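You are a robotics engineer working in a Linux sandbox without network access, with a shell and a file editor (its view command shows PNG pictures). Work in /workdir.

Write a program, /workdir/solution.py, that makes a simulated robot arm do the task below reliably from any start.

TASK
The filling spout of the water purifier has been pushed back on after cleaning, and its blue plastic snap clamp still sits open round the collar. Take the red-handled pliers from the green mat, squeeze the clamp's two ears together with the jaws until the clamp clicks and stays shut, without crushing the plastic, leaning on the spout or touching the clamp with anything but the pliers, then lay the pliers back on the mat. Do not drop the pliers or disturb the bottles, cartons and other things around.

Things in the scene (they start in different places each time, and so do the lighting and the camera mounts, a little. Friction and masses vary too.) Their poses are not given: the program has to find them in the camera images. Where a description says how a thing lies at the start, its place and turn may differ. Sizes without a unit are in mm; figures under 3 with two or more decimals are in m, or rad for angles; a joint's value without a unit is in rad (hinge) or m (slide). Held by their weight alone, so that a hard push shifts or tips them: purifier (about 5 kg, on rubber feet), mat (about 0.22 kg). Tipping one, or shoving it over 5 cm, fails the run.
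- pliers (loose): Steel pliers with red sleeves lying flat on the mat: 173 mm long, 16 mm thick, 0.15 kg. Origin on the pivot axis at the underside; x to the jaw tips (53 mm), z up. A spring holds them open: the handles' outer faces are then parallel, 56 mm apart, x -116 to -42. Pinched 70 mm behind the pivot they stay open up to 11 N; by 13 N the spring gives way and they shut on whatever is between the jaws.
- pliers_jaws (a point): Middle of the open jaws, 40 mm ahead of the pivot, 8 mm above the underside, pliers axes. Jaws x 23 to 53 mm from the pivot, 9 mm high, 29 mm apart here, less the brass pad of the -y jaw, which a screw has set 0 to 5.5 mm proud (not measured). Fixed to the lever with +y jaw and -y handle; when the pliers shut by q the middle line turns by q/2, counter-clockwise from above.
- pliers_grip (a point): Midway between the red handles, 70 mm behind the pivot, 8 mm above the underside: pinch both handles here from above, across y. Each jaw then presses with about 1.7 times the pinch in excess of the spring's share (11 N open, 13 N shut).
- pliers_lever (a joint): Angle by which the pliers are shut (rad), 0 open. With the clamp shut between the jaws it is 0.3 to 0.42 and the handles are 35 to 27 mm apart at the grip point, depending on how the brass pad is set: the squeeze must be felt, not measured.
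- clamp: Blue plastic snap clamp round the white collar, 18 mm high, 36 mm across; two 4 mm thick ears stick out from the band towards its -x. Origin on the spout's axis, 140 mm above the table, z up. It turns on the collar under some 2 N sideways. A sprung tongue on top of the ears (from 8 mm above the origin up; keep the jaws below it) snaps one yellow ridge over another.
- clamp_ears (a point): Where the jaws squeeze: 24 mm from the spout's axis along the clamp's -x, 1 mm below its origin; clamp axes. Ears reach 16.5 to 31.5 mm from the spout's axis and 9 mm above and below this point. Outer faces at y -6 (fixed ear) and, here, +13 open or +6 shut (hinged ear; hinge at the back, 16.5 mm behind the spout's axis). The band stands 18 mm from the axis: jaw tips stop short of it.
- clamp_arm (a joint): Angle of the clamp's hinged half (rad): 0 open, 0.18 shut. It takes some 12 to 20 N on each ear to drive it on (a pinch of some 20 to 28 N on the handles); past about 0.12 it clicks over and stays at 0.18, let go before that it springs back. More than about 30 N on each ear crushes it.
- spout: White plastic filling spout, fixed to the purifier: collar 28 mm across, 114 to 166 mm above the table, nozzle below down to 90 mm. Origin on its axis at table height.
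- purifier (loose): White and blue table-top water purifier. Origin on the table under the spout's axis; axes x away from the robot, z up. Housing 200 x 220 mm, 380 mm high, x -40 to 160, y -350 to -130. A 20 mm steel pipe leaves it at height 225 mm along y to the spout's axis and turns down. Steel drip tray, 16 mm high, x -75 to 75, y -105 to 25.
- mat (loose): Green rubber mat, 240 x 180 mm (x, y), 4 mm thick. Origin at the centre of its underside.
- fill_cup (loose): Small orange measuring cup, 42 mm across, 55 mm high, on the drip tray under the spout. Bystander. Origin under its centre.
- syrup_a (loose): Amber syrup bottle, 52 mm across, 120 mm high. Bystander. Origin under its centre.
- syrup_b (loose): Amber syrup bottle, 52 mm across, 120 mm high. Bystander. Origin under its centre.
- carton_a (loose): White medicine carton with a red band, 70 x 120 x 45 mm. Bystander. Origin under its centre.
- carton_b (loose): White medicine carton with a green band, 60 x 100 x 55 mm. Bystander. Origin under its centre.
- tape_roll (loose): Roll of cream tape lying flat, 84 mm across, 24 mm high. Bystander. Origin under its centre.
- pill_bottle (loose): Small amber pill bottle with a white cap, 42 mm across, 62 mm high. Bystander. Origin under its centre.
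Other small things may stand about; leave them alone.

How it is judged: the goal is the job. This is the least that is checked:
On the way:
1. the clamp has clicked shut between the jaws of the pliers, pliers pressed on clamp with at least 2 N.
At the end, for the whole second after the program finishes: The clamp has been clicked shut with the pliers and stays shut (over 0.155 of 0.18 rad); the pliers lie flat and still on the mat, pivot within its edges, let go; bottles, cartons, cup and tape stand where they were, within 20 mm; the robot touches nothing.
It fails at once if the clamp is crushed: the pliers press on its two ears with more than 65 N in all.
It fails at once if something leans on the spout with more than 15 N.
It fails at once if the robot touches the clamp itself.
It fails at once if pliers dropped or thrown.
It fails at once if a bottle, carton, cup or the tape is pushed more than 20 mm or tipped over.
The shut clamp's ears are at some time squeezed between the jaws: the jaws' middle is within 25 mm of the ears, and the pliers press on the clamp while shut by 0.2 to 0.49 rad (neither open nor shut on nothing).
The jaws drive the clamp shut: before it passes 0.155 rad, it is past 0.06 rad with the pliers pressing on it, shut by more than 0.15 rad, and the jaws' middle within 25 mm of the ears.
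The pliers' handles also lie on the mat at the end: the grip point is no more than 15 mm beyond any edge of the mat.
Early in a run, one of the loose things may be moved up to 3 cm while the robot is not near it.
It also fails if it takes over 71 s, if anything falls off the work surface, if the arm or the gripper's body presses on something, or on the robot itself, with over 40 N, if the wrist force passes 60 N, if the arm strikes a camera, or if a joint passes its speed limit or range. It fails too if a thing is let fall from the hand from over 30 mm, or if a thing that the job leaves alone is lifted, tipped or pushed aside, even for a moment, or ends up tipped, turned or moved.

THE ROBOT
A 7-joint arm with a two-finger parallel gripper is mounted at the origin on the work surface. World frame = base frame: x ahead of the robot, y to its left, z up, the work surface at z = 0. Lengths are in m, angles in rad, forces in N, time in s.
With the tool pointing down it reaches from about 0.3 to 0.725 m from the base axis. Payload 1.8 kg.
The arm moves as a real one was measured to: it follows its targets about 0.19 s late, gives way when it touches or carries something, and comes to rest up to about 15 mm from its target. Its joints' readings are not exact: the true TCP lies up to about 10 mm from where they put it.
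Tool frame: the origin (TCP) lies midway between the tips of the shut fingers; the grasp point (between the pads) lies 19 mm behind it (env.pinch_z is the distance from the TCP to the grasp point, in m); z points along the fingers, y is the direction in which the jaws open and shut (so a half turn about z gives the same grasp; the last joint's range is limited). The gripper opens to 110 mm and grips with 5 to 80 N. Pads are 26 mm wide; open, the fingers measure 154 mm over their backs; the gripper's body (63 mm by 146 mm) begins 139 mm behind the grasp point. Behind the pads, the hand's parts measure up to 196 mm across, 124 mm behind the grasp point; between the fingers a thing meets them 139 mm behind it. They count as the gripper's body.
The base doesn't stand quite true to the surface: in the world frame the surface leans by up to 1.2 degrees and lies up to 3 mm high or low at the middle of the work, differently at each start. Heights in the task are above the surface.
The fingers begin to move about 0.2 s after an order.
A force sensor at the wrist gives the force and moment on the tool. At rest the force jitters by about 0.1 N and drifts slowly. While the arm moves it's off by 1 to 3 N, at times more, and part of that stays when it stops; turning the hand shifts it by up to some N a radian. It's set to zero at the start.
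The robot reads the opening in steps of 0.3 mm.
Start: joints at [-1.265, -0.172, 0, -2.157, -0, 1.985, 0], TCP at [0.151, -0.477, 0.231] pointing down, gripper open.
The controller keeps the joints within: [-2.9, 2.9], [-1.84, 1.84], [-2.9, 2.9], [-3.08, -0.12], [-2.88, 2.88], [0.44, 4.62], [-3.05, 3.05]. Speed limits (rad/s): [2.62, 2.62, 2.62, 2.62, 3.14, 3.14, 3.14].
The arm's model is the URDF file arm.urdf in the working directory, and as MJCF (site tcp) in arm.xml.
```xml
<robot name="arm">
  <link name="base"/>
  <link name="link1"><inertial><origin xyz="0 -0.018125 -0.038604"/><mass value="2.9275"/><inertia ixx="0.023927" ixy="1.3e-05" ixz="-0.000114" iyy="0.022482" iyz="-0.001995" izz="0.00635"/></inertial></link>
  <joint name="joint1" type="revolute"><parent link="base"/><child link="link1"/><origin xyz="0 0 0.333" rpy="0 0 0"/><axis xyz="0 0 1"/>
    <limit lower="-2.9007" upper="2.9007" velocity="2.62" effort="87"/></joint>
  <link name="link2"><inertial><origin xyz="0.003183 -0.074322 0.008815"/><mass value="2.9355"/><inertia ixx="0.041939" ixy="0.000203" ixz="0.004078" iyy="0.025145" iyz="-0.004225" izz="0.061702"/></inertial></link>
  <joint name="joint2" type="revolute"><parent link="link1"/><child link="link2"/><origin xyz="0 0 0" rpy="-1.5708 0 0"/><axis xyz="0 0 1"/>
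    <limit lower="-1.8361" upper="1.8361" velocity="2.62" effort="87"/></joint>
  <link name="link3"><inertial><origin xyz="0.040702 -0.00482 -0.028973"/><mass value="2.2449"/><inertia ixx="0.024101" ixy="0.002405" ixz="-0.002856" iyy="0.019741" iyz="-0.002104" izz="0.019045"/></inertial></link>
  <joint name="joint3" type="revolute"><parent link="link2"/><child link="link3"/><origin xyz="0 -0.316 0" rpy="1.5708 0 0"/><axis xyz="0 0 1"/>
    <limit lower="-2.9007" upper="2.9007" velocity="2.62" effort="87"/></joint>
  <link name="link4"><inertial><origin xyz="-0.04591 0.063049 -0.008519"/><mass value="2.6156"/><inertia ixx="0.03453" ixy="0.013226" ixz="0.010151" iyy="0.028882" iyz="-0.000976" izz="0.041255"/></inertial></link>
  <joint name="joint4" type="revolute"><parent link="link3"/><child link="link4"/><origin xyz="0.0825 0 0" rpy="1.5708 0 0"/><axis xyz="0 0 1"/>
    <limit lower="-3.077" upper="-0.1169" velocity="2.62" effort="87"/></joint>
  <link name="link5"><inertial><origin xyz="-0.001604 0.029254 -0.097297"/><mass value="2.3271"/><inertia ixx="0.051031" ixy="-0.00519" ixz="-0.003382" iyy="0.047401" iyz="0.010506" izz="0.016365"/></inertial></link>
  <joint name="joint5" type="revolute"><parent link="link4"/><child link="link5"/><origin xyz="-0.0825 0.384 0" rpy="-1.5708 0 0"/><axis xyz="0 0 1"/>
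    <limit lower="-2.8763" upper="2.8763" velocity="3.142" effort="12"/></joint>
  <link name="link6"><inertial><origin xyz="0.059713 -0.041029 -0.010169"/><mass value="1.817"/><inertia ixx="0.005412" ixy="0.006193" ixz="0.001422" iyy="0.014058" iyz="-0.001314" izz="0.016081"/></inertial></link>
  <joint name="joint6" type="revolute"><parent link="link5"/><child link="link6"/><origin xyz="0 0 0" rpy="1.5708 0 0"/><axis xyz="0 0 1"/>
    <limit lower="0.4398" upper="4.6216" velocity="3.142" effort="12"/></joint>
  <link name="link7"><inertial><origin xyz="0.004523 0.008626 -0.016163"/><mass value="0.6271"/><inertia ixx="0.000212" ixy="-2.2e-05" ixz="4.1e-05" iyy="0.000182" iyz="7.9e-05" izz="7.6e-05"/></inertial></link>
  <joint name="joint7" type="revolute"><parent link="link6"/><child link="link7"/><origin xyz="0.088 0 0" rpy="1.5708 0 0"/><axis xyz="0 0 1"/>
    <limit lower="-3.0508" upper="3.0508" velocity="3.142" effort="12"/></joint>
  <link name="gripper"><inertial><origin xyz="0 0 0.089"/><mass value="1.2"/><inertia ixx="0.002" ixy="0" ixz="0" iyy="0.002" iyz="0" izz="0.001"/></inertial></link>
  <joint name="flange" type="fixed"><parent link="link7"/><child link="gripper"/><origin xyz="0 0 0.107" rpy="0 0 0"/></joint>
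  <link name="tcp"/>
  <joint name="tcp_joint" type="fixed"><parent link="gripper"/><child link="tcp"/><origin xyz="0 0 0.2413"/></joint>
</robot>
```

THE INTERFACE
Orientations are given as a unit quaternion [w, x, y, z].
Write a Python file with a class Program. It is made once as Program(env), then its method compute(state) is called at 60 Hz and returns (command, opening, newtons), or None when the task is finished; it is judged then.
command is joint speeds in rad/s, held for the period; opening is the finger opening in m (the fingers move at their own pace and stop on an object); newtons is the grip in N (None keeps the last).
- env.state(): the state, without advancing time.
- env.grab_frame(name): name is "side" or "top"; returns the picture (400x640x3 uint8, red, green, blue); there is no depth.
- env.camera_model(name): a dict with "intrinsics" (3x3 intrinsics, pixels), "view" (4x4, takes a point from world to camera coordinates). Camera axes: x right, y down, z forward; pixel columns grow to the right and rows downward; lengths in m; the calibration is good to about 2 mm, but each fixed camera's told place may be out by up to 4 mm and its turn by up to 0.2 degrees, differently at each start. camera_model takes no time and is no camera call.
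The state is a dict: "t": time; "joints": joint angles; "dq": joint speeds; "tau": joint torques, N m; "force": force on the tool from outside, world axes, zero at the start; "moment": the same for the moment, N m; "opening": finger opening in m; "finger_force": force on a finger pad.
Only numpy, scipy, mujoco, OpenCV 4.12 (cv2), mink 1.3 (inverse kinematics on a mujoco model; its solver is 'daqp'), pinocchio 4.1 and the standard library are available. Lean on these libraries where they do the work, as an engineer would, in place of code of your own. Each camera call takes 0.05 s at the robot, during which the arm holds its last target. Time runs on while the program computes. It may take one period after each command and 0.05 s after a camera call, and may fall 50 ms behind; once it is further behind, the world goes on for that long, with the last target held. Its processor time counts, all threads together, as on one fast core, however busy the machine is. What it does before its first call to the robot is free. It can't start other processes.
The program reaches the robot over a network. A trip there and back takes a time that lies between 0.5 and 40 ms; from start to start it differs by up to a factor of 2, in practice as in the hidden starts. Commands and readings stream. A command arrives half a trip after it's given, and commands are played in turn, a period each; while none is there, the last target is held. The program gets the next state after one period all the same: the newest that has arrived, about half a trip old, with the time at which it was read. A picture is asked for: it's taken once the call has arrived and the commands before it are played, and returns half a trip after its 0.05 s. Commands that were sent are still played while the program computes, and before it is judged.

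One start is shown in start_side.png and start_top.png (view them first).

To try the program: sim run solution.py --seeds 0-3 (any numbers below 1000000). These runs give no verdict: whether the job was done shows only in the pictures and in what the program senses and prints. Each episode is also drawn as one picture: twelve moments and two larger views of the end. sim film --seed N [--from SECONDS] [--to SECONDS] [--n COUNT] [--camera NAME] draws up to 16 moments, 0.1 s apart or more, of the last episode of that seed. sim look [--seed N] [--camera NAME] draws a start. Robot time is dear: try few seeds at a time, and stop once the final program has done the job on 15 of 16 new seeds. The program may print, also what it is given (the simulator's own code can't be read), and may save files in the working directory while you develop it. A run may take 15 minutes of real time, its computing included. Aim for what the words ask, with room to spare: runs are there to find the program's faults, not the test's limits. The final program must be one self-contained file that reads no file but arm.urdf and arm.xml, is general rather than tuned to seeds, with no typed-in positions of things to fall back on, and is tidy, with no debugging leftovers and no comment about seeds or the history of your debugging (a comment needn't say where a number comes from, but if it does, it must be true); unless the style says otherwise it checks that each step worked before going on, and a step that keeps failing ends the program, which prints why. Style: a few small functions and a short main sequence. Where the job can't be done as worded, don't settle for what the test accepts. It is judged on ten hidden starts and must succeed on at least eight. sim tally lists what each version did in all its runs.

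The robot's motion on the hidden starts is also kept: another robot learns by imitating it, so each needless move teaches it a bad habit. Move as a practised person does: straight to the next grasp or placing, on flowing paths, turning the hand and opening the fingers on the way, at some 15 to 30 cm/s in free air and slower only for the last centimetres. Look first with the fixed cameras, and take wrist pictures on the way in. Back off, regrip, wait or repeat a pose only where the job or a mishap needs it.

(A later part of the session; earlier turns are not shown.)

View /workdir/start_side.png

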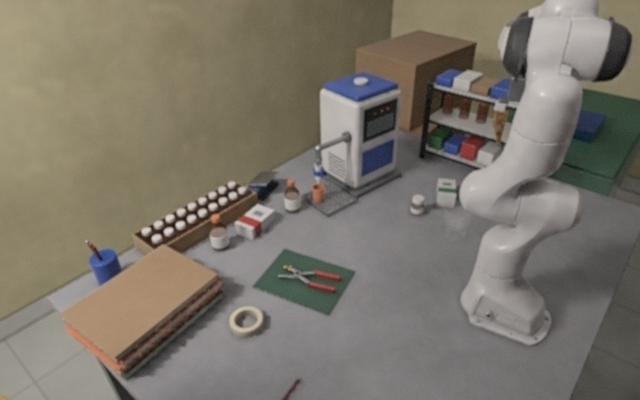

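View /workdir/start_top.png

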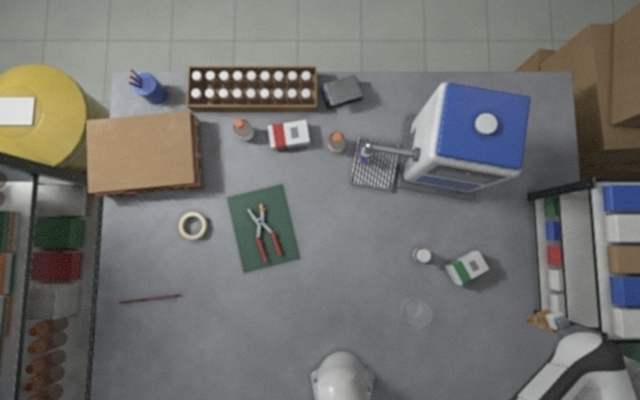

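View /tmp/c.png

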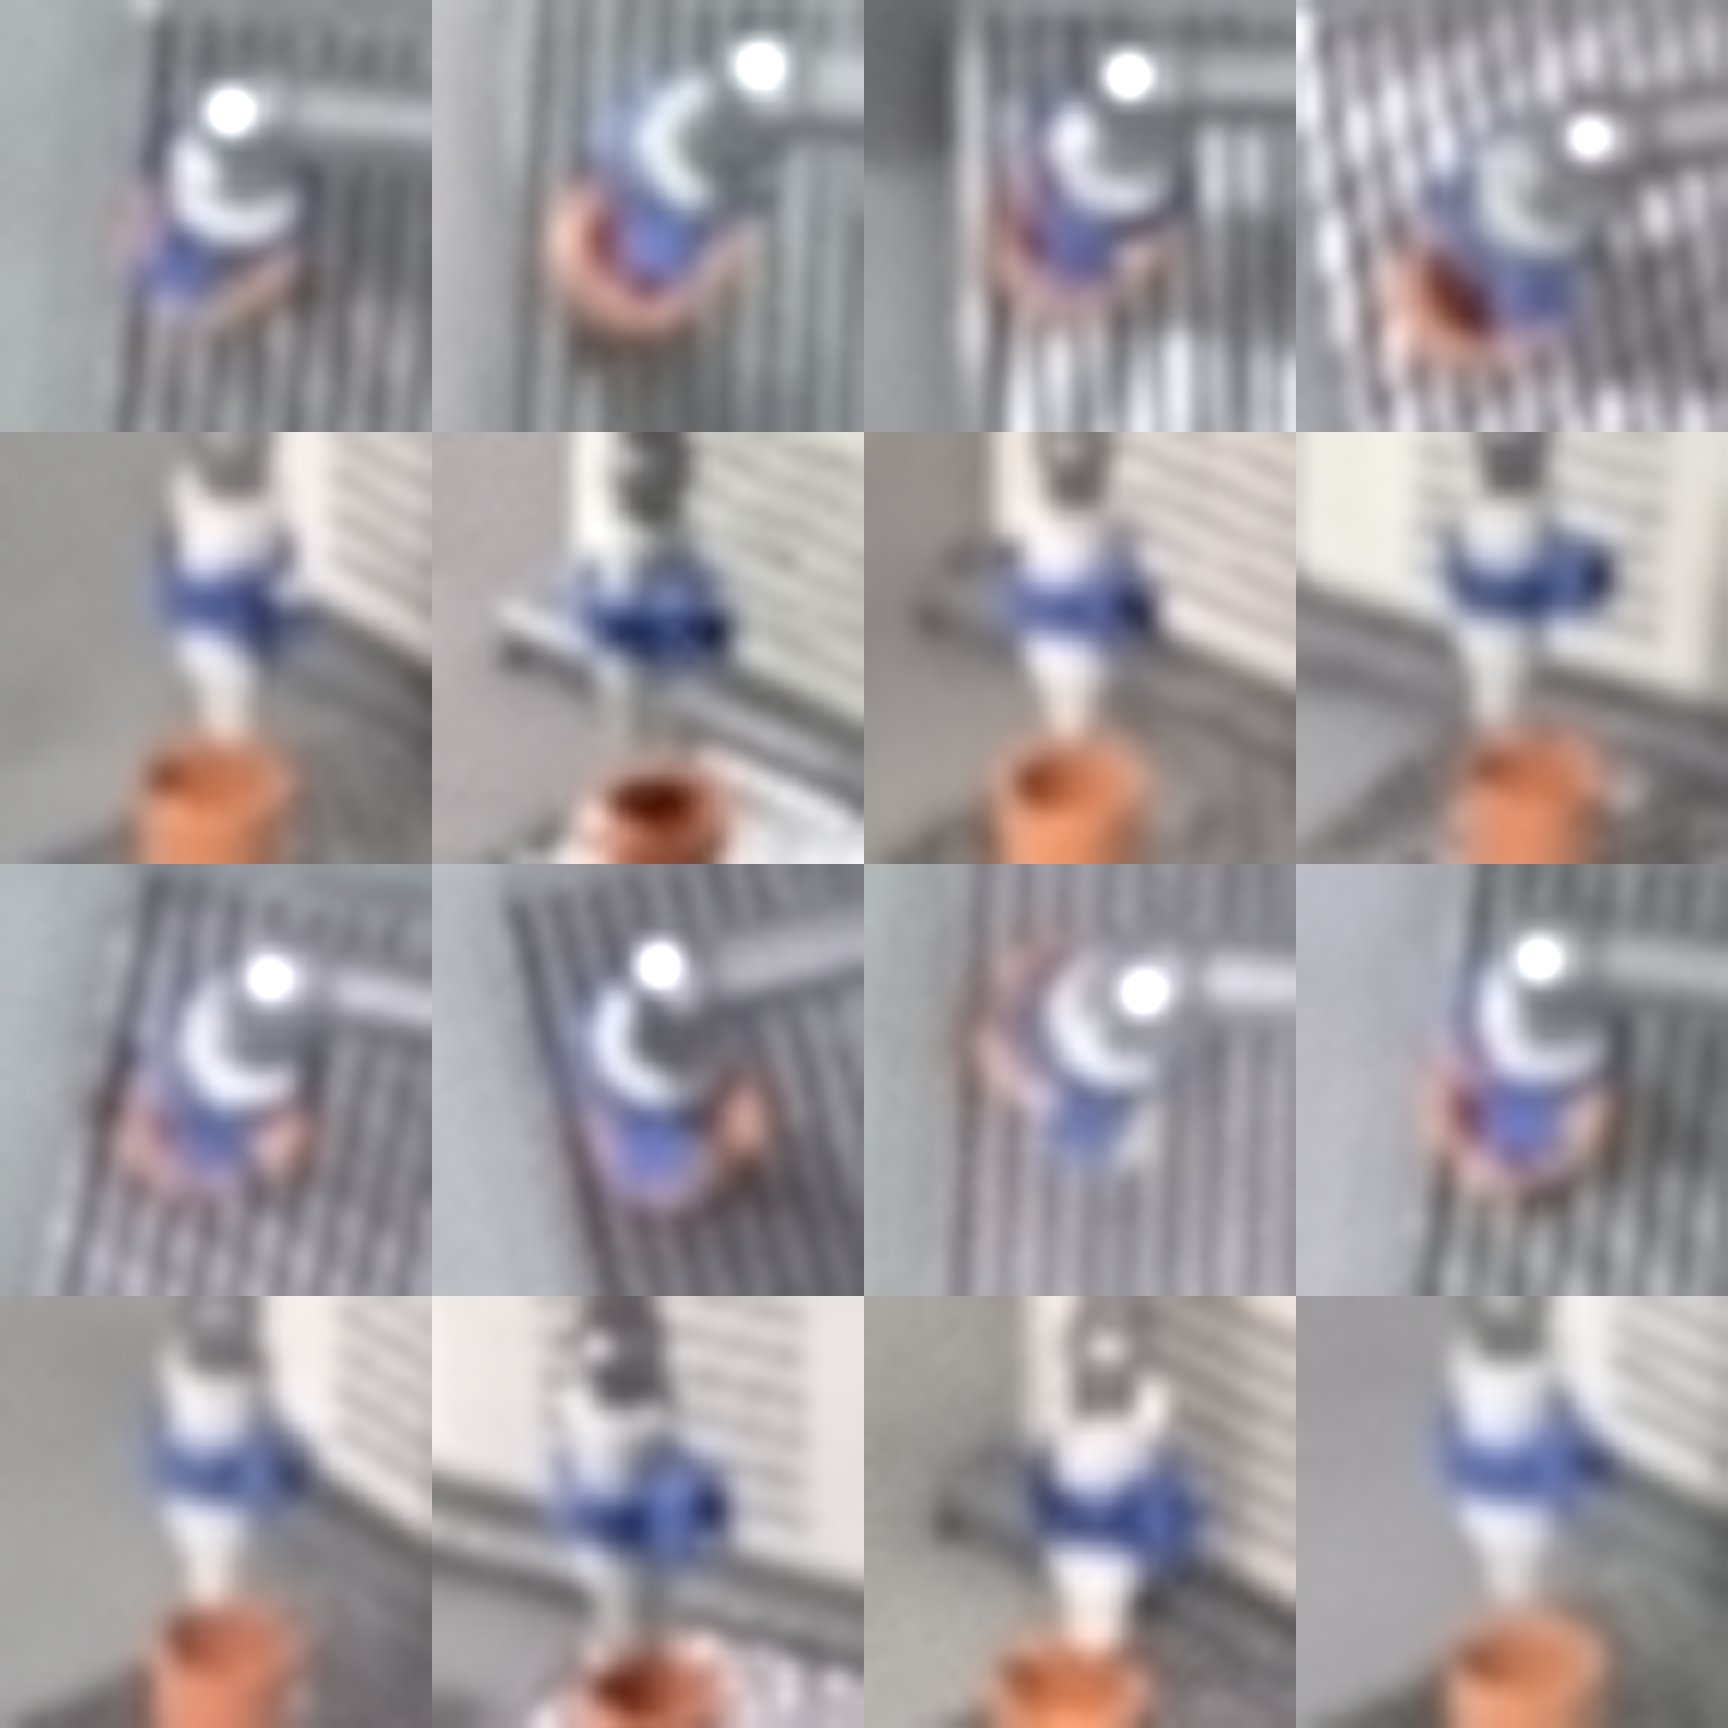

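```bash
cd /workdir; cat > v2.py <<'E'
import numpy as np, cv2
D=[np.load(f'data/s{i}.npz') for i in range(8)]
def proj(d,n,P):
    c=P@d[n+'V'][:3,:3].T+d[n+'V'][:3,3]; u=c@d[n+'K'].T; return (u[...,:2]/u[...,2:]).astype('f4')
def rect(d,n,o,yaw,z,xs,ys):
    X,Y=np.meshgrid(xs,ys); c,s=np.cos(yaw),np.sin(yaw)
    P=np.stack([o[0]+c*X-s*Y,o[1]+s*X+c*Y,X*0+z],-1)
    return cv2.remap(d[n].mean(0).astype('f4'),proj(d,n,P),None,cv2.INTER_CUBIC),P
out=[]
for d in D:
    im,P=rect(d,'top',(0,0),0,.012,np.arange(.25,.75,.002),np.arange(-.2,.5,.002))
    R,G,B=im.transpose(2,0,1)
    g=((G>1.2*R)&(G>1.08*B)).astype('u1'); n,l,st,_=cv2.connectedComponentsWithStats(g); k=1+st[1:,4].argmax()
    h=np.zeros_like(g); cv2.fillConvexPoly(h,cv2.convexHull(cv2.findNonZero((l==k).astype('u1'))),1)
    r=(R>1.3*G)&(h>0)&(G<1.25*B); p=P[r][:,:2]; c=p.mean(0)
    h=cv2.erode(h,np.ones((7,7))); a=P[(h>0)&(g==0)][:,:2].mean(0)-c; yaw=np.arctan2(a[1],a[0])
    o=c+.079*a/np.linalg.norm(a); print(o,yaw,im[r].mean(0),im[l==k].mean(0))
    out.append(rect(d,'top',o,yaw,.014,np.arange(-.14,.07,.0005),-np.arange(-.05,.05,.0005))[0])
ref=out[0]; al=[]
for o in out:
    W=np.eye(2,3,dtype='f4'); _,W=cv2.findTransformECC(ref[...,0].copy(),o[...,0].copy(),W,cv2.MOTION_EUCLIDEAN)
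    al.append(cv2.warpAffine(o,W,o.shape[1::-1],flags=cv2.INTER_LINEAR|cv2.WARP_INVERSE_MAP,borderMode=cv2.BORDER_REPLICATE))
m=cv2.resize(np.mean(al,0),None,fx=4,fy=4)*1.4
for x in range(0,m.shape[1],80): m[:,x]=255 if x==1120 else 130
for y in range(0,m.shape[0],80): m[y]=255 if y==400 else 130
cv2.imwrite('/tmp/p.png',np.vstack([m,np.hstack(al[:4])*1.3,np.hstack(al[4:])*1.3])[...,::-1].clip(0,255).astype('u1'))
d=D[0]
cv2.imwrite('/tmp/g.png',np.hstack([cv2.resize(d['side'].mean(0)[60:160,470:570,::-1],None,fx=8,fy=8,interpolation=cv2.INTER_CUBIC),cv2.resize(d['top'].mean(0)[280:380,500:600,::-1],None,fx=8,fy=8,interpolation=cv2.INTER_CUBIC)]).clip(0,255).astype('u1'))
print(d['top'].mean(0)[100,408:425].round().astype(int).T)
E
python v2.py
```

View /tmp/p.png

View /tmp/g.png

```text
[0.52565915 0.10690181] -0.05227646318107755 [123.08185  84.08536  79.93332] [73.51612 95.33582 84.2718 ]
[0.55061146 0.15703883] 0.17666304898768959 [132.20035  89.81016  83.02069] [ 82.64712 106.73387  94.11221]
[0.44381551 0.27110299] 0.2426004882828341 [104.67244  72.06669  69.04876] [68.472435 87.97729  79.077866]
[0.49137727 0.21319043] -0.0980693147384537 [115.845055  81.19285   77.62594 ] [69.87838 90.0497  80.07859]
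[0.5178243  0.33828171] 0.29479851484068953 [104.71675  72.09912  68.96186] [66.91567  83.591866 75.09811 ]
[0.51235808 0.1775079 ] -0.23218386105555877 [108.10869  71.97051  67.90196] [71.41196  93.844734 83.32299 ]
[0.50932617 0.05694023] -0.5466180294539364 [109.652626  77.94895   74.51719 ] [70.928024 88.609085 80.23927 ]
[0.45895838 0.18071003] 0.21262549324194832 [126.93842   84.10214   80.609726] [73.40232  95.497665 85.39337 ]
[[229 232 232 228 218 201 171 128  94  81  78  76  75  77  79  77  78]
 [230 233 232 228 221 206 180 142 114 104 103 102 101 102 104 101 102]
 [229 232 233 232 229 223 209 186 170 171 175 175 174 174 174 172 173]]
```

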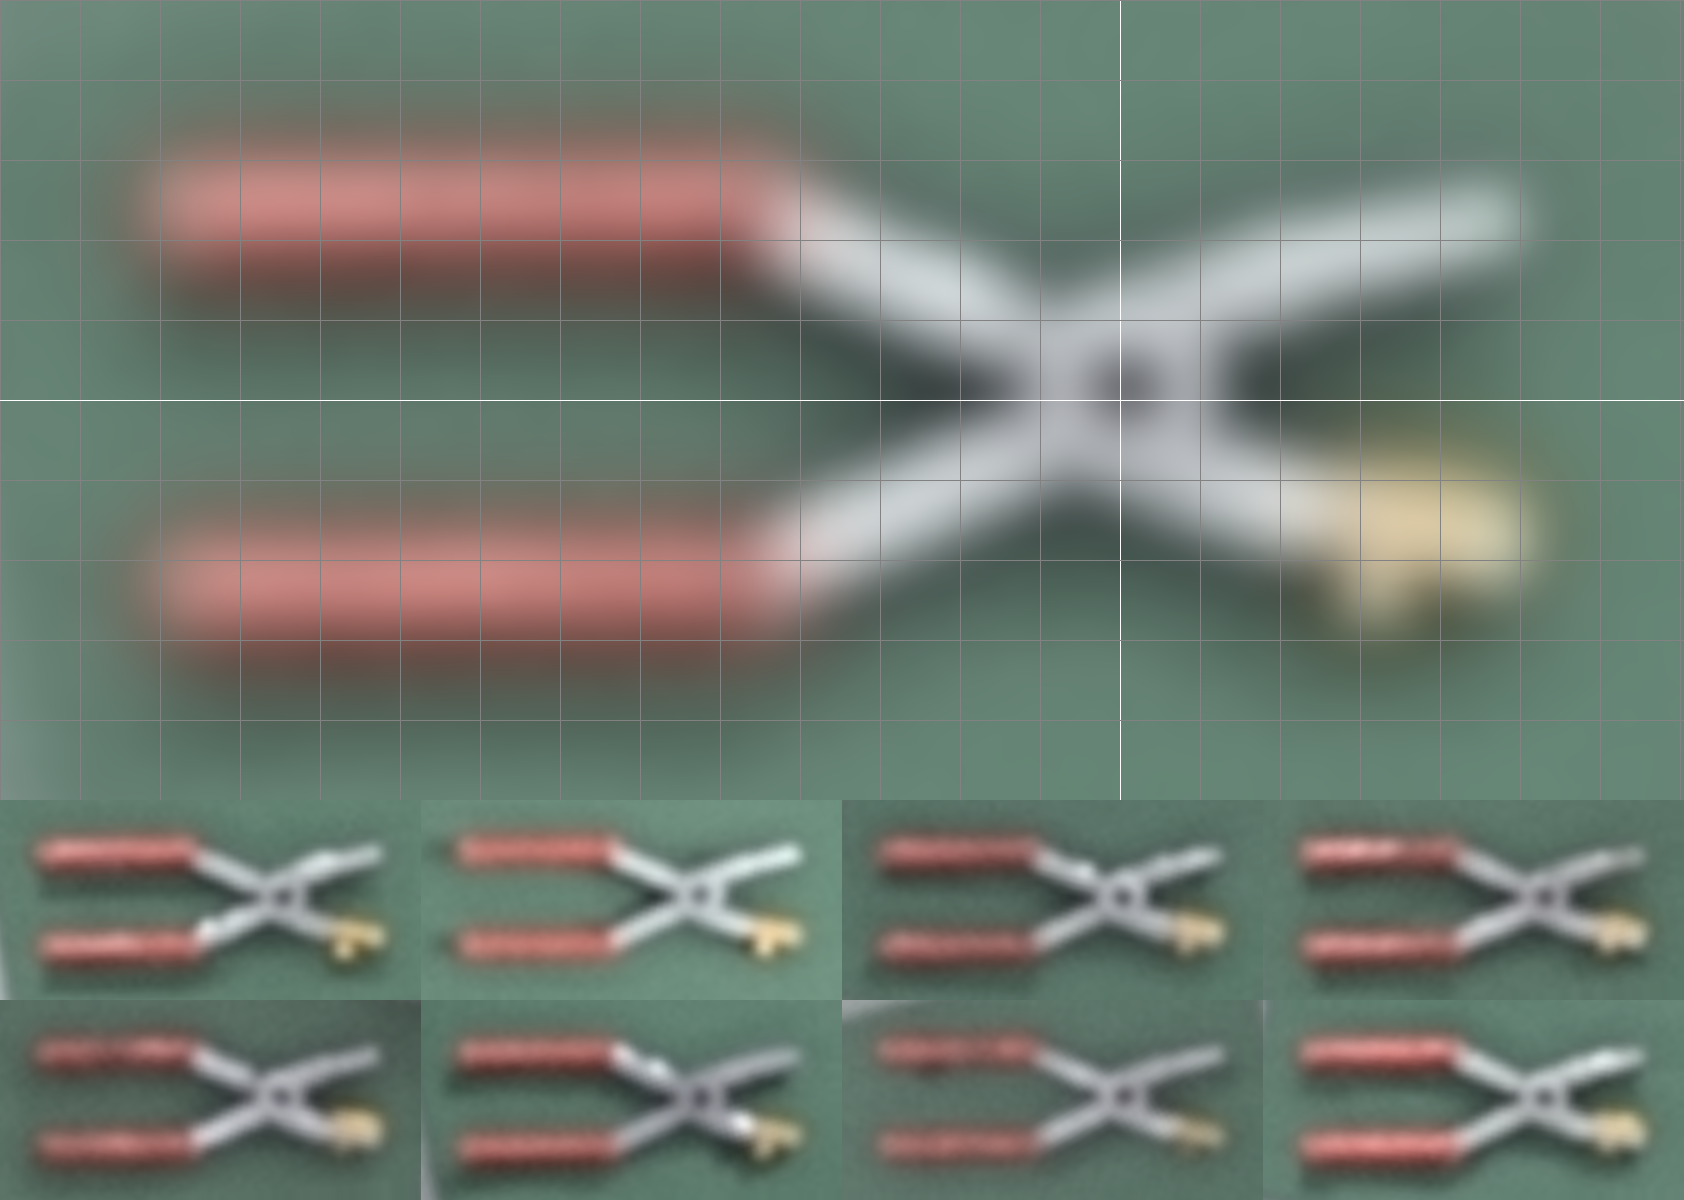

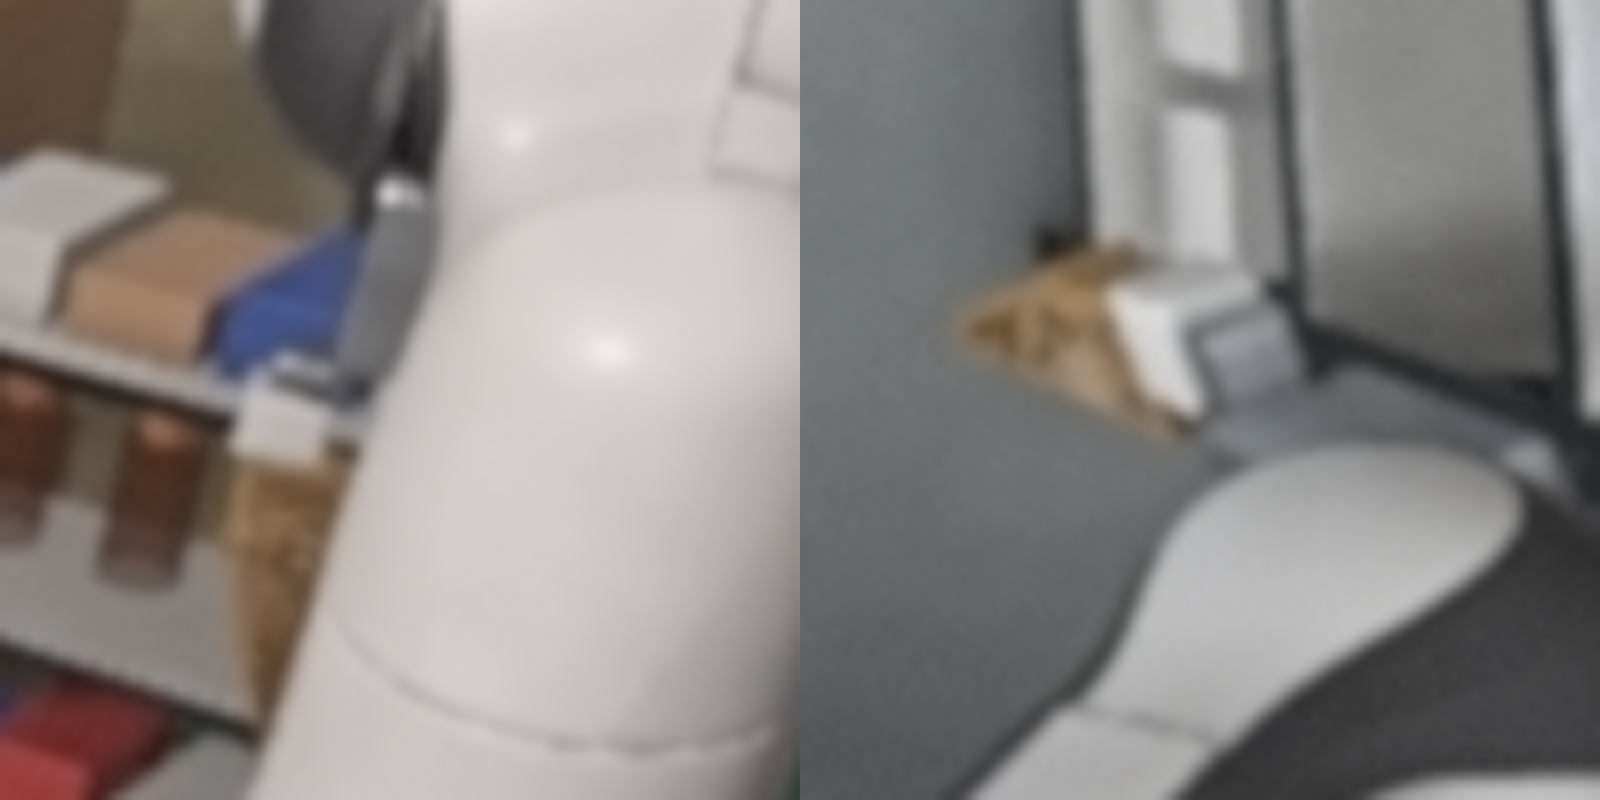

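```bash
cd /workdir; cat > v.py <<'E'
import numpy as np, cv2
D=[np.load(f'data/s{i}.npz') for i in range(8)]
T=[(222,106),(718,122),(1110,101),(1610,114),(265,417),(650,414),(1138,436),(1545,421)]
S=[(192,135),(673,116),(1072,131),(1547,125),(209,424),(631,443),(1101,431),(1515,433)]
rows=[]
for n,P in (('top',T),('side',S)):
    ims=[]
    for i,d in enumerate(D):
        x,y=P[i]; x=x%440+120; y=y%300+50
        im=d[n][:2].mean(0)[y-15:y+15,x-15:x+15]
        im=im/np.median(im,(0,1))*130
        R,G,B=im.transpose(2,0,1)
        g=lambda a:np.dstack([a]*3)
        ims.append(cv2.resize(np.vstack([im[...,::-1],g(60+5*(R/3-G+2*B/3)),g(100+2*(B-G)),g(B)]),None,fx=7,fy=7,interpolation=cv2.INTER_CUBIC))
    rows+=[np.hstack(ims)]
cv2.imwrite('/tmp/c.png',np.vstack(rows).clip(0,255).astype('u1'))
E
python v.py
```

View /tmp/c.png

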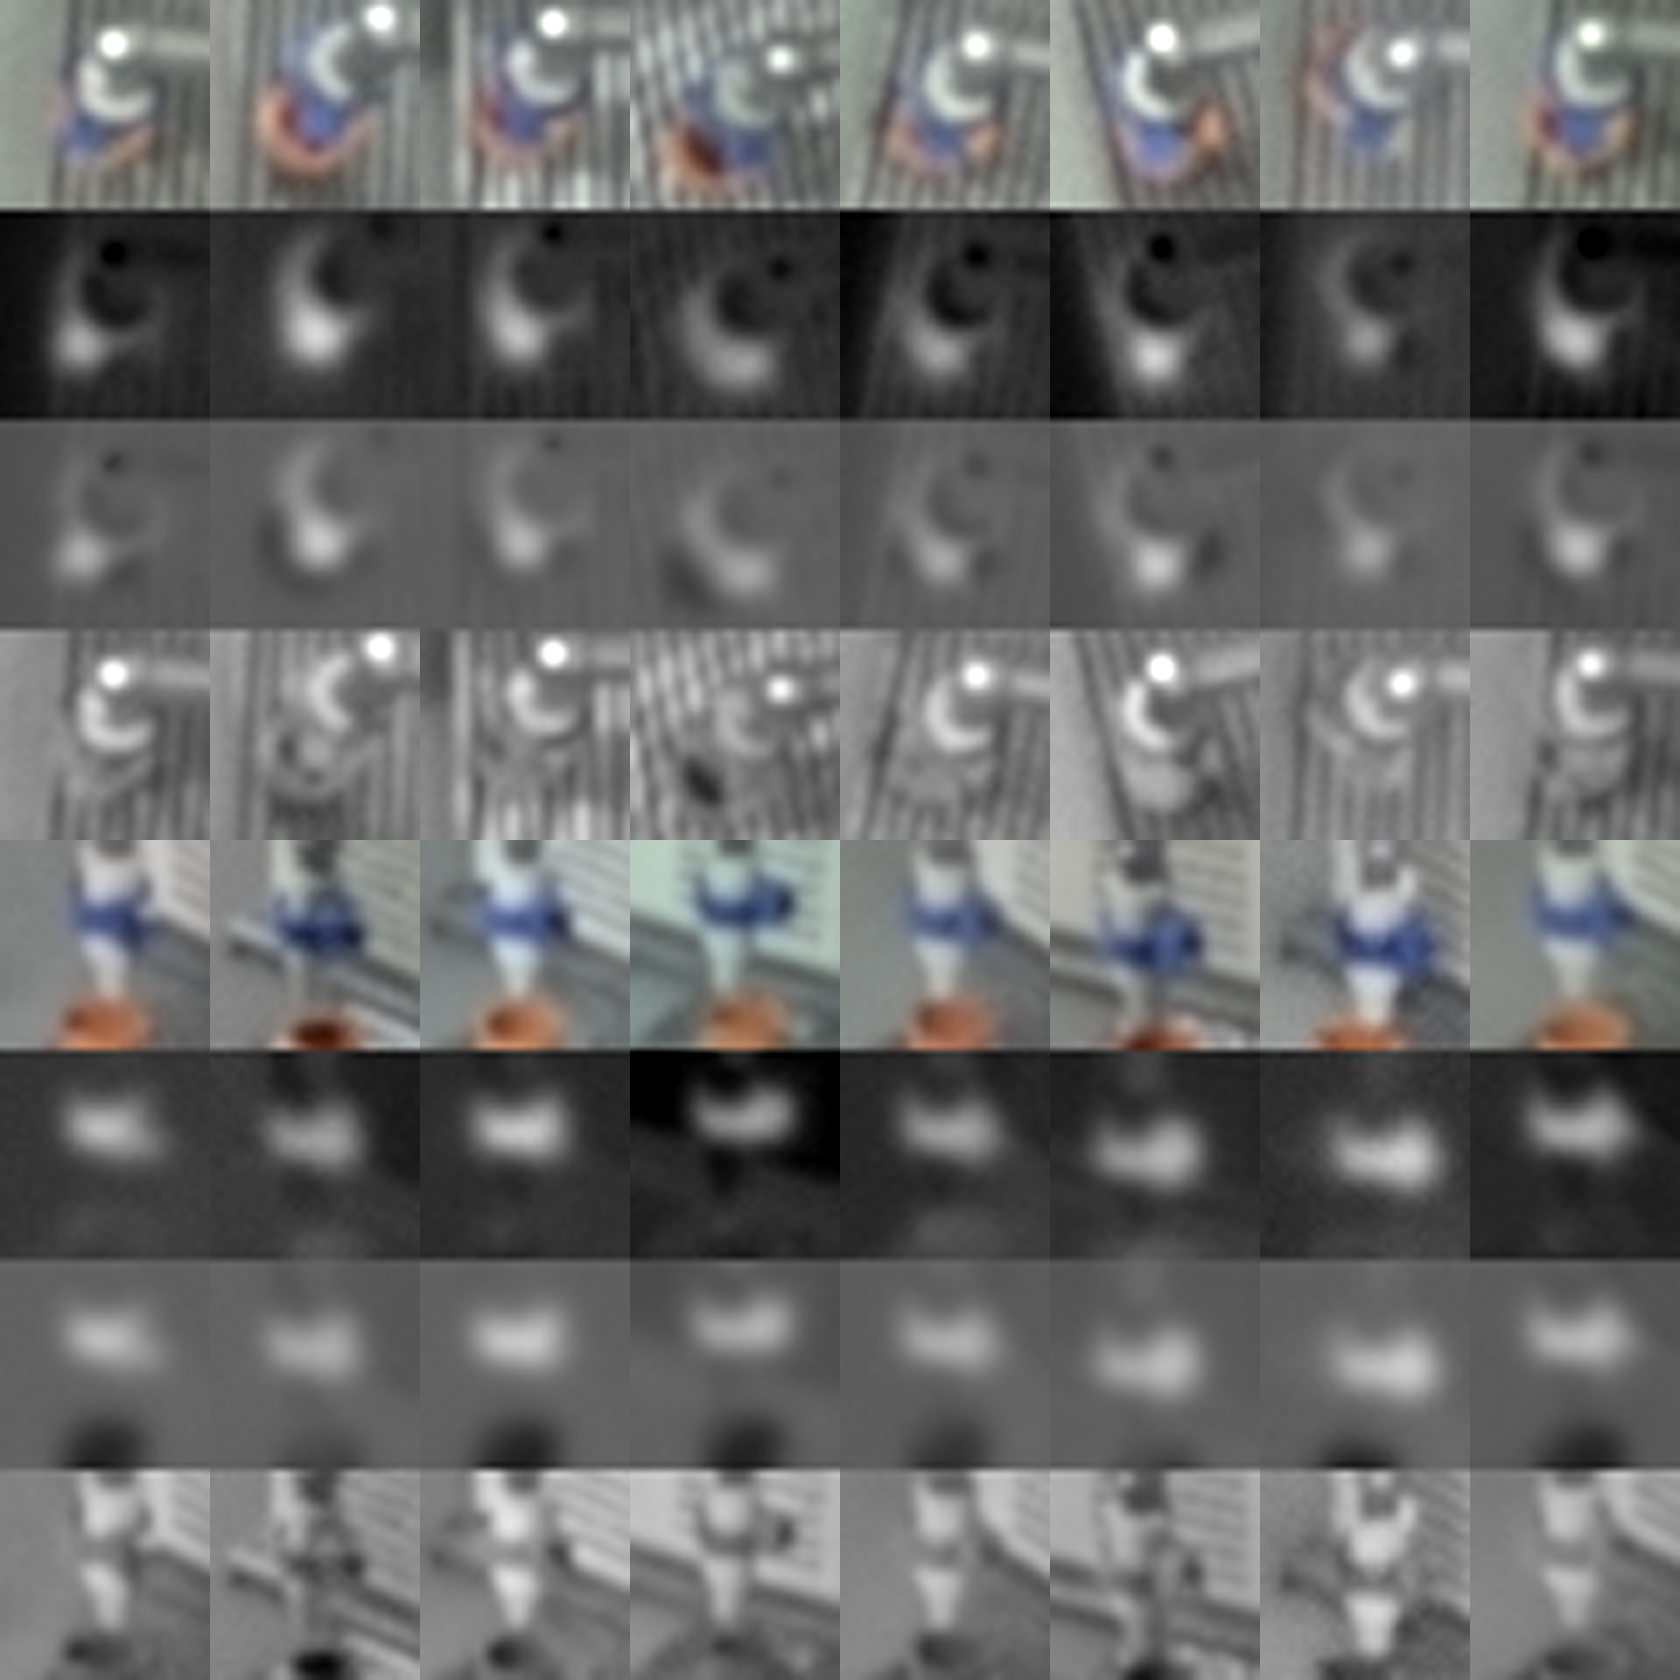

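```bash
cd /workdir; cat > vis.py <<'E'
import cv2
import numpy as np
from scipy.spatial.transform import Rotation
cv2.setNumThreads(1)
MM = 1e-3
CAMERAS = ("top", "side")
CLAMP_Z = 0.140
MAT_Z = 0.004
BLUE = np.float32([0.25, -1, 0.75])

def pose(x=0.0, y=0.0, z=0.0, yaw=0.0, pitch=0.0, roll=0.0):
    T = np.eye(4)
    T[:3, :3] = Rotation.from_euler("ZYX", [yaw, pitch, roll]).as_matrix()
    T[:3, 3] = x, y, z
    return T

def apply(T, points):
    return np.asarray(points) @ T[:3, :3].T + T[:3, 3]

def heading(T):
    return np.arctan2(T[1, 0], T[0, 0])

def prism(outline, z0, z1):
    return MM * np.array([(x, y, z) for x, y in outline for z in (z0, z1)])

def disc(r, z0, z1, x=0, y=0):
    a = np.linspace(0, 2 * np.pi, 20, endpoint=False)
    return prism(zip(x + r * np.cos(a), y + r * np.sin(a)), z0, z1)

def pair(paint, solid):
    return [(paint, solid * (1, -1, 1)), (paint, solid)]

A,B,C,N=(255,0,0),(0,255,0),(0,0,255),(0,0,0)
def clamp_shape(p=(3,12,-31.5,4,0)):
  return [(A, disc(18, -9, 9)), (A, disc(18, -9, 9, y=p[0])),(A,disc(p[3],-9,9,x=17)),
         (A, prism([(-15, -6), (-31.5, -6), (-31.5, -2), (-15, -2)], -10, 8)),
         (A, prism([(-14, 7.5), (-30.5, 10.5), (-30, 14.3), (-13, 11.5)], -10, 8)),
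         (B, prism([(-18, -6), (p[2], -6), (p[2], 13+p[4]), (-18, 12+p[4])], 8, p[1])),
         (N, disc(14.5, 9, 9, y=p[0])), (N, disc(14, 9, 26)), (N, disc(10.5, 26, 90))]
CLAMP=clamp_shape()
PLIERS = (pair(A, prism([(-43, 17), (-41, 27), (0, 4), (-6, -1)], 4, 12))
          + pair(A, prism([(2, 10), (50, 23.5), (52, 18.5), (8, 3)], 3.5, 12.5))
          + [(A, disc(11, 2, 14)),((100,0,0),disc(4,14,15))]
          + pair(B, prism([(-120, 19), (-120, 26), (-116,28), (-42, 28), (-42, 17), (-116,17)], 2, 15))
          + [(C, prism([(28, -9), (52, -15), (50, -22), (27, -16)], 4, 12.5)),
             (C, disc(3.5, 5, 12, 32, -24))])

class View:
    def __init__(self, image, K, V):
        self.image = np.float32(image)
        self.P = np.asarray(K) @ np.asarray(V)[:3]

    def pixels(self, points):
        u = apply(self.P, points)
        return u[..., :2] / u[..., 2:]

    def sample(self, points, image=None):
        return cv2.remap(self.image if image is None else image, np.float32(self.pixels(points)), None, cv2.INTER_LINEAR)

def plane(z, step=0.003):
    x, y = np.meshgrid(np.arange(0.2, 0.85, step), np.arange(-0.5, 0.6, step))
    return np.dstack([x, y, np.full_like(x, z)])

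def render(view, shape, T, lo, size, blur, fine=5):
    canvas = np.zeros((size[1] * fine, size[0] * fine, 3), np.uint8)
    for paint, solid in shape:
        corners = ((view.pixels(apply(T, solid)) - lo + 0.5) * fine - 0.5) * 16
        cv2.fillConvexPoly(canvas, cv2.convexHull(np.int32(corners.round())), paint, cv2.LINE_8, 4)
    cover = cv2.resize(canvas, tuple(size), interpolation=cv2.INTER_AREA) / np.float32(255)
    return cv2.GaussianBlur(cover, None, blur).reshape(-1, 3)

def window(view, shape, T, margin):
    u = view.pixels(apply(T, np.vstack([s for _, s in shape])))
    lo = np.maximum(np.int32(u.min(0)) - margin, 0)
    hi = np.minimum(np.int32(u.max(0)) + margin, view.image.shape[1::-1])
    return lo, hi - lo, np.s_[lo[1]:hi[1], lo[0]:hi[0]]

def unexplained(basis, data):
    basis=np.float64(basis)
    return data - basis @ np.linalg.solve(basis.T @ basis + 1e-3 * np.eye(basis.shape[1]), basis.T @ data)

def descend(residual, x, steps, rounds=8):
    x, steps = np.array(x, float), np.diag(steps)
    for _ in range(rounds):
        r = residual(x)
        J = np.array([residual(x + s) - residual(x - s) for s in steps]).T / 2
        move = np.clip(np.linalg.solve(J.T @ J + 1e-6*np.eye(len(x)), -J.T @ r), -4, 4)
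        x += steps @ move
        if abs(move).max() < 0.1:
            break
    return x

def spot(image, r):
    return cv2.GaussianBlur(image, None, r) - cv2.GaussianBlur(image, None, 3 * r)

def rough_clamp(views):
    grid = plane(CLAMP_Z)
    k=np.ones((15,15),np.uint8)
    score = np.minimum(*[v.sample(grid, cv2.morphologyEx(cv2.GaussianBlur(v.image @ BLUE,None,1.5),cv2.MORPH_TOPHAT,k)) for v in views])
    return grid.reshape(-1, 3)[score.argmax()]+(0.015,0,0), score

def clamp_res(view,T0):
    lo,size,crop=window(view,CLAMP[:6],T0,7)
    rgb=view.image[crop].reshape(-1,3); data=rgb@BLUE
    back=np.c_[np.ones(len(rgb)),rgb[:,2]/100]
    def f(T,shape=CLAMP,blur=1.6):
        return unexplained(np.c_[render(view,shape,T,lo,size,blur)[:,:2],back],data)
    f.size=size; f.data=data
    return f
E
cat > t1.py <<'E'
from vis import *
import time
D=[np.load(f'data/s{i}.npz') for i in range(8)]
cols=[];FS=[]
for d in D:
    vs=[View(d[n][:2].mean(0),d[n+'K'],d[n+'V']) for n in CAMERAS]
    t=time.time(); p,sc=rough_clamp(vs); i,j=np.unravel_index(sc.argmax(),sc.shape); m=sc.max(); sc[i-15:i+15,j-15:j+15]=0
    out=[];col=[]
    for v in vs:
        f=clamp_res(v,pose(*p))
        x=descend(lambda x:f(pose(x[0],x[1],CLAMP_Z,x[2])),[p[0],p[1],0],[MM,MM,.05],15)
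        r=f(pose(x[0],x[1],CLAMP_Z,x[2])); out.append((x*[1e3,1e3,57.3]).round(1).tolist()+[round(r.std(),2),round(1-r.var()/f.data.var(),3)])
        FS.append((f,x))
        for a in (f.data-np.median(f.data),f.data-r-np.median(f.data),r*2+15): col.append(cv2.resize(np.float32(a).reshape(f.size[::-1])*6+40,(210,200),interpolation=cv2.INTER_CUBIC))
    cols.append(np.vstack(col)); print(round(m,1),round(sc.max(),1),*[np.array(o).tolist() for o in out],round(time.time()-t,2))
cv2.imwrite('/tmp/c.png',np.hstack(cols).clip(0,255).astype('u1'))
E
python t1.py
```

View /tmp/c.png

```text
21.6 14.2 [642.0, -23.2, -28.4, 1.4, 0.922] [632.7, -19.5, -23.4, 1.38, 0.949] 0.04
15.3 9.2 [600.9, -173.7, -18.6, 1.04, 0.969] [604.0, -177.4, -14.4, 1.28, 0.914] 0.04
22.5 13.1 [667.6, -45.2, -16.0, 1.4, 0.928] [669.5, -40.0, -18.3, 1.04, 0.98] 0.03
18.6 6.6 [600.6, -182.8, 8.4, 1.21, 0.92] [601.9, -184.8, -5.6, 1.18, 0.961] 0.03
17.1 7.3 [619.0, -124.3, -9.4, 1.91, 0.836] [620.8, -120.5, -18.0, 1.02, 0.968] 0.03
23.3 10.2 [608.8, 14.3, -0.7, 1.6, 0.902] [610.3, 14.6, -4.1, 1.12, 0.977] 0.02
13.8 9.6 [572.4, -125.8, -10.6, 1.42, 0.83] [577.2, -128.7, -6.5, 0.97, 0.961] 0.02
22.9 10.4 [601.6, -8.7, -5.9, 1.76, 0.924] [608.1, -8.0, -9.1, 1.17, 0.975] 0.03
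```

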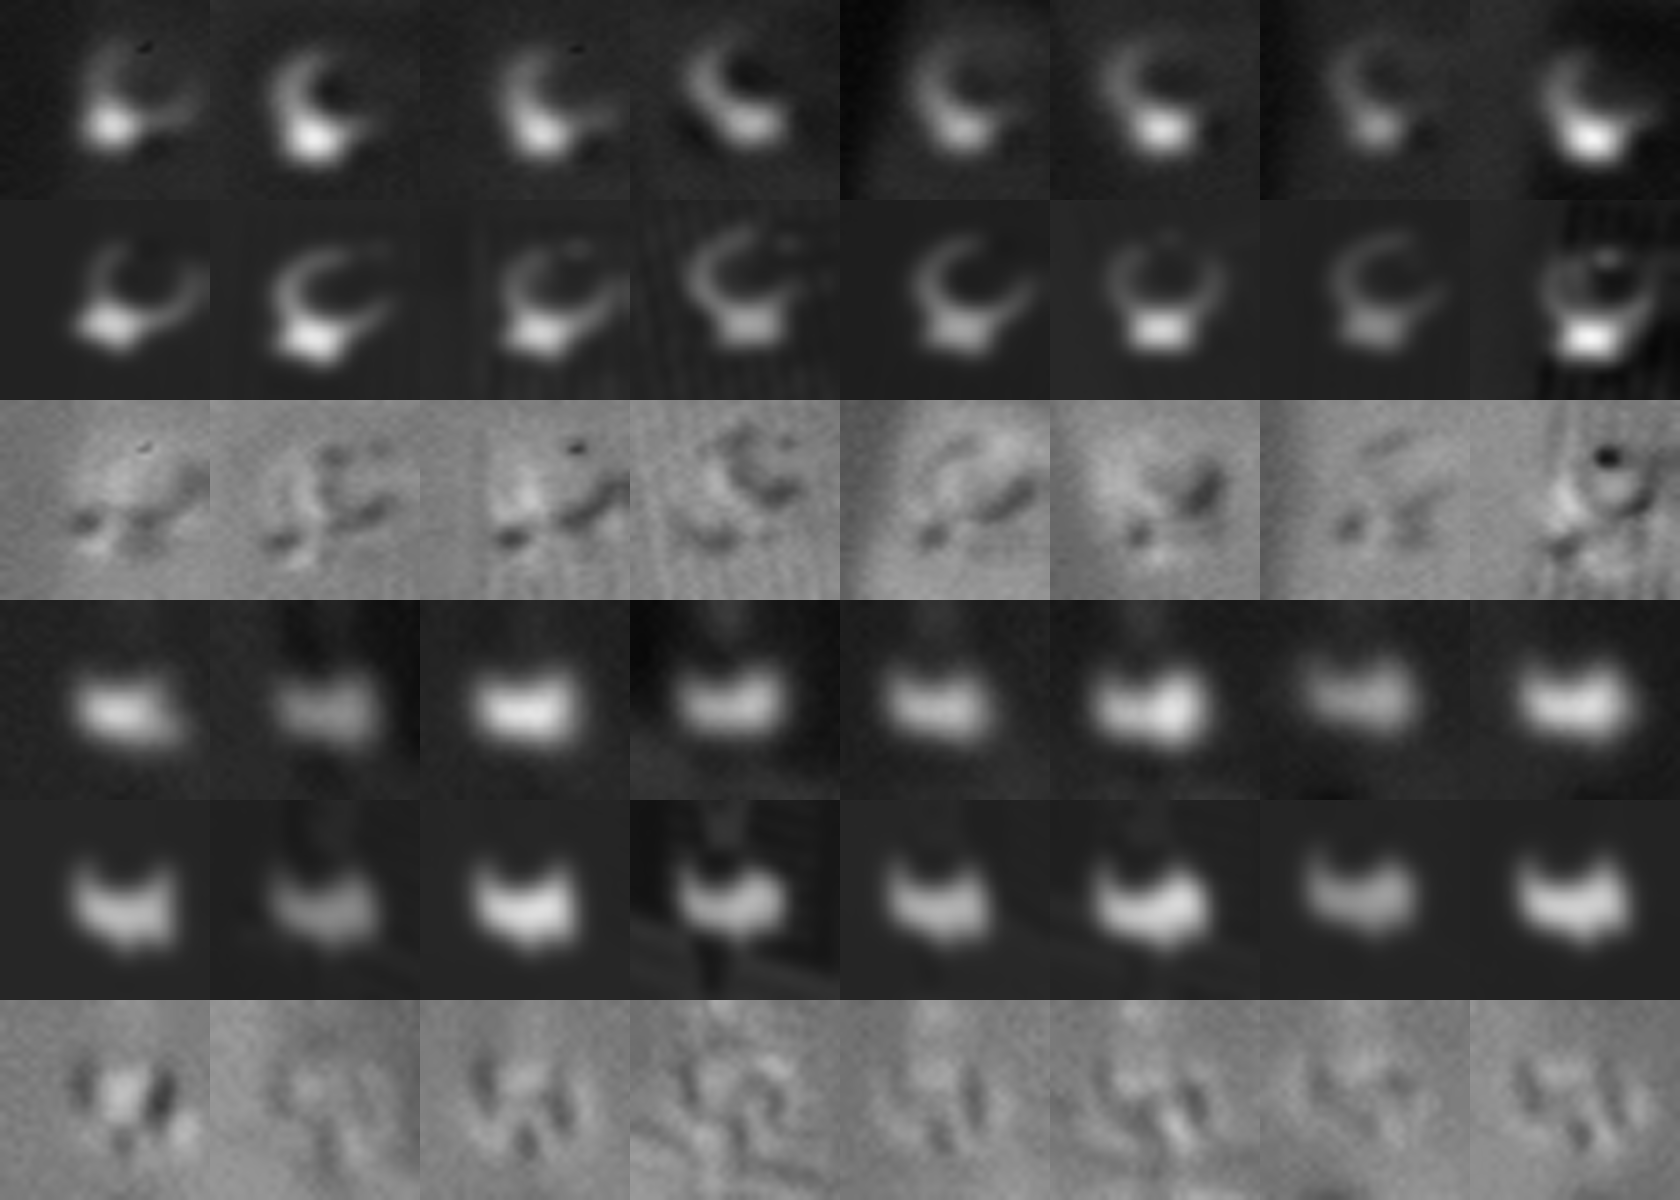

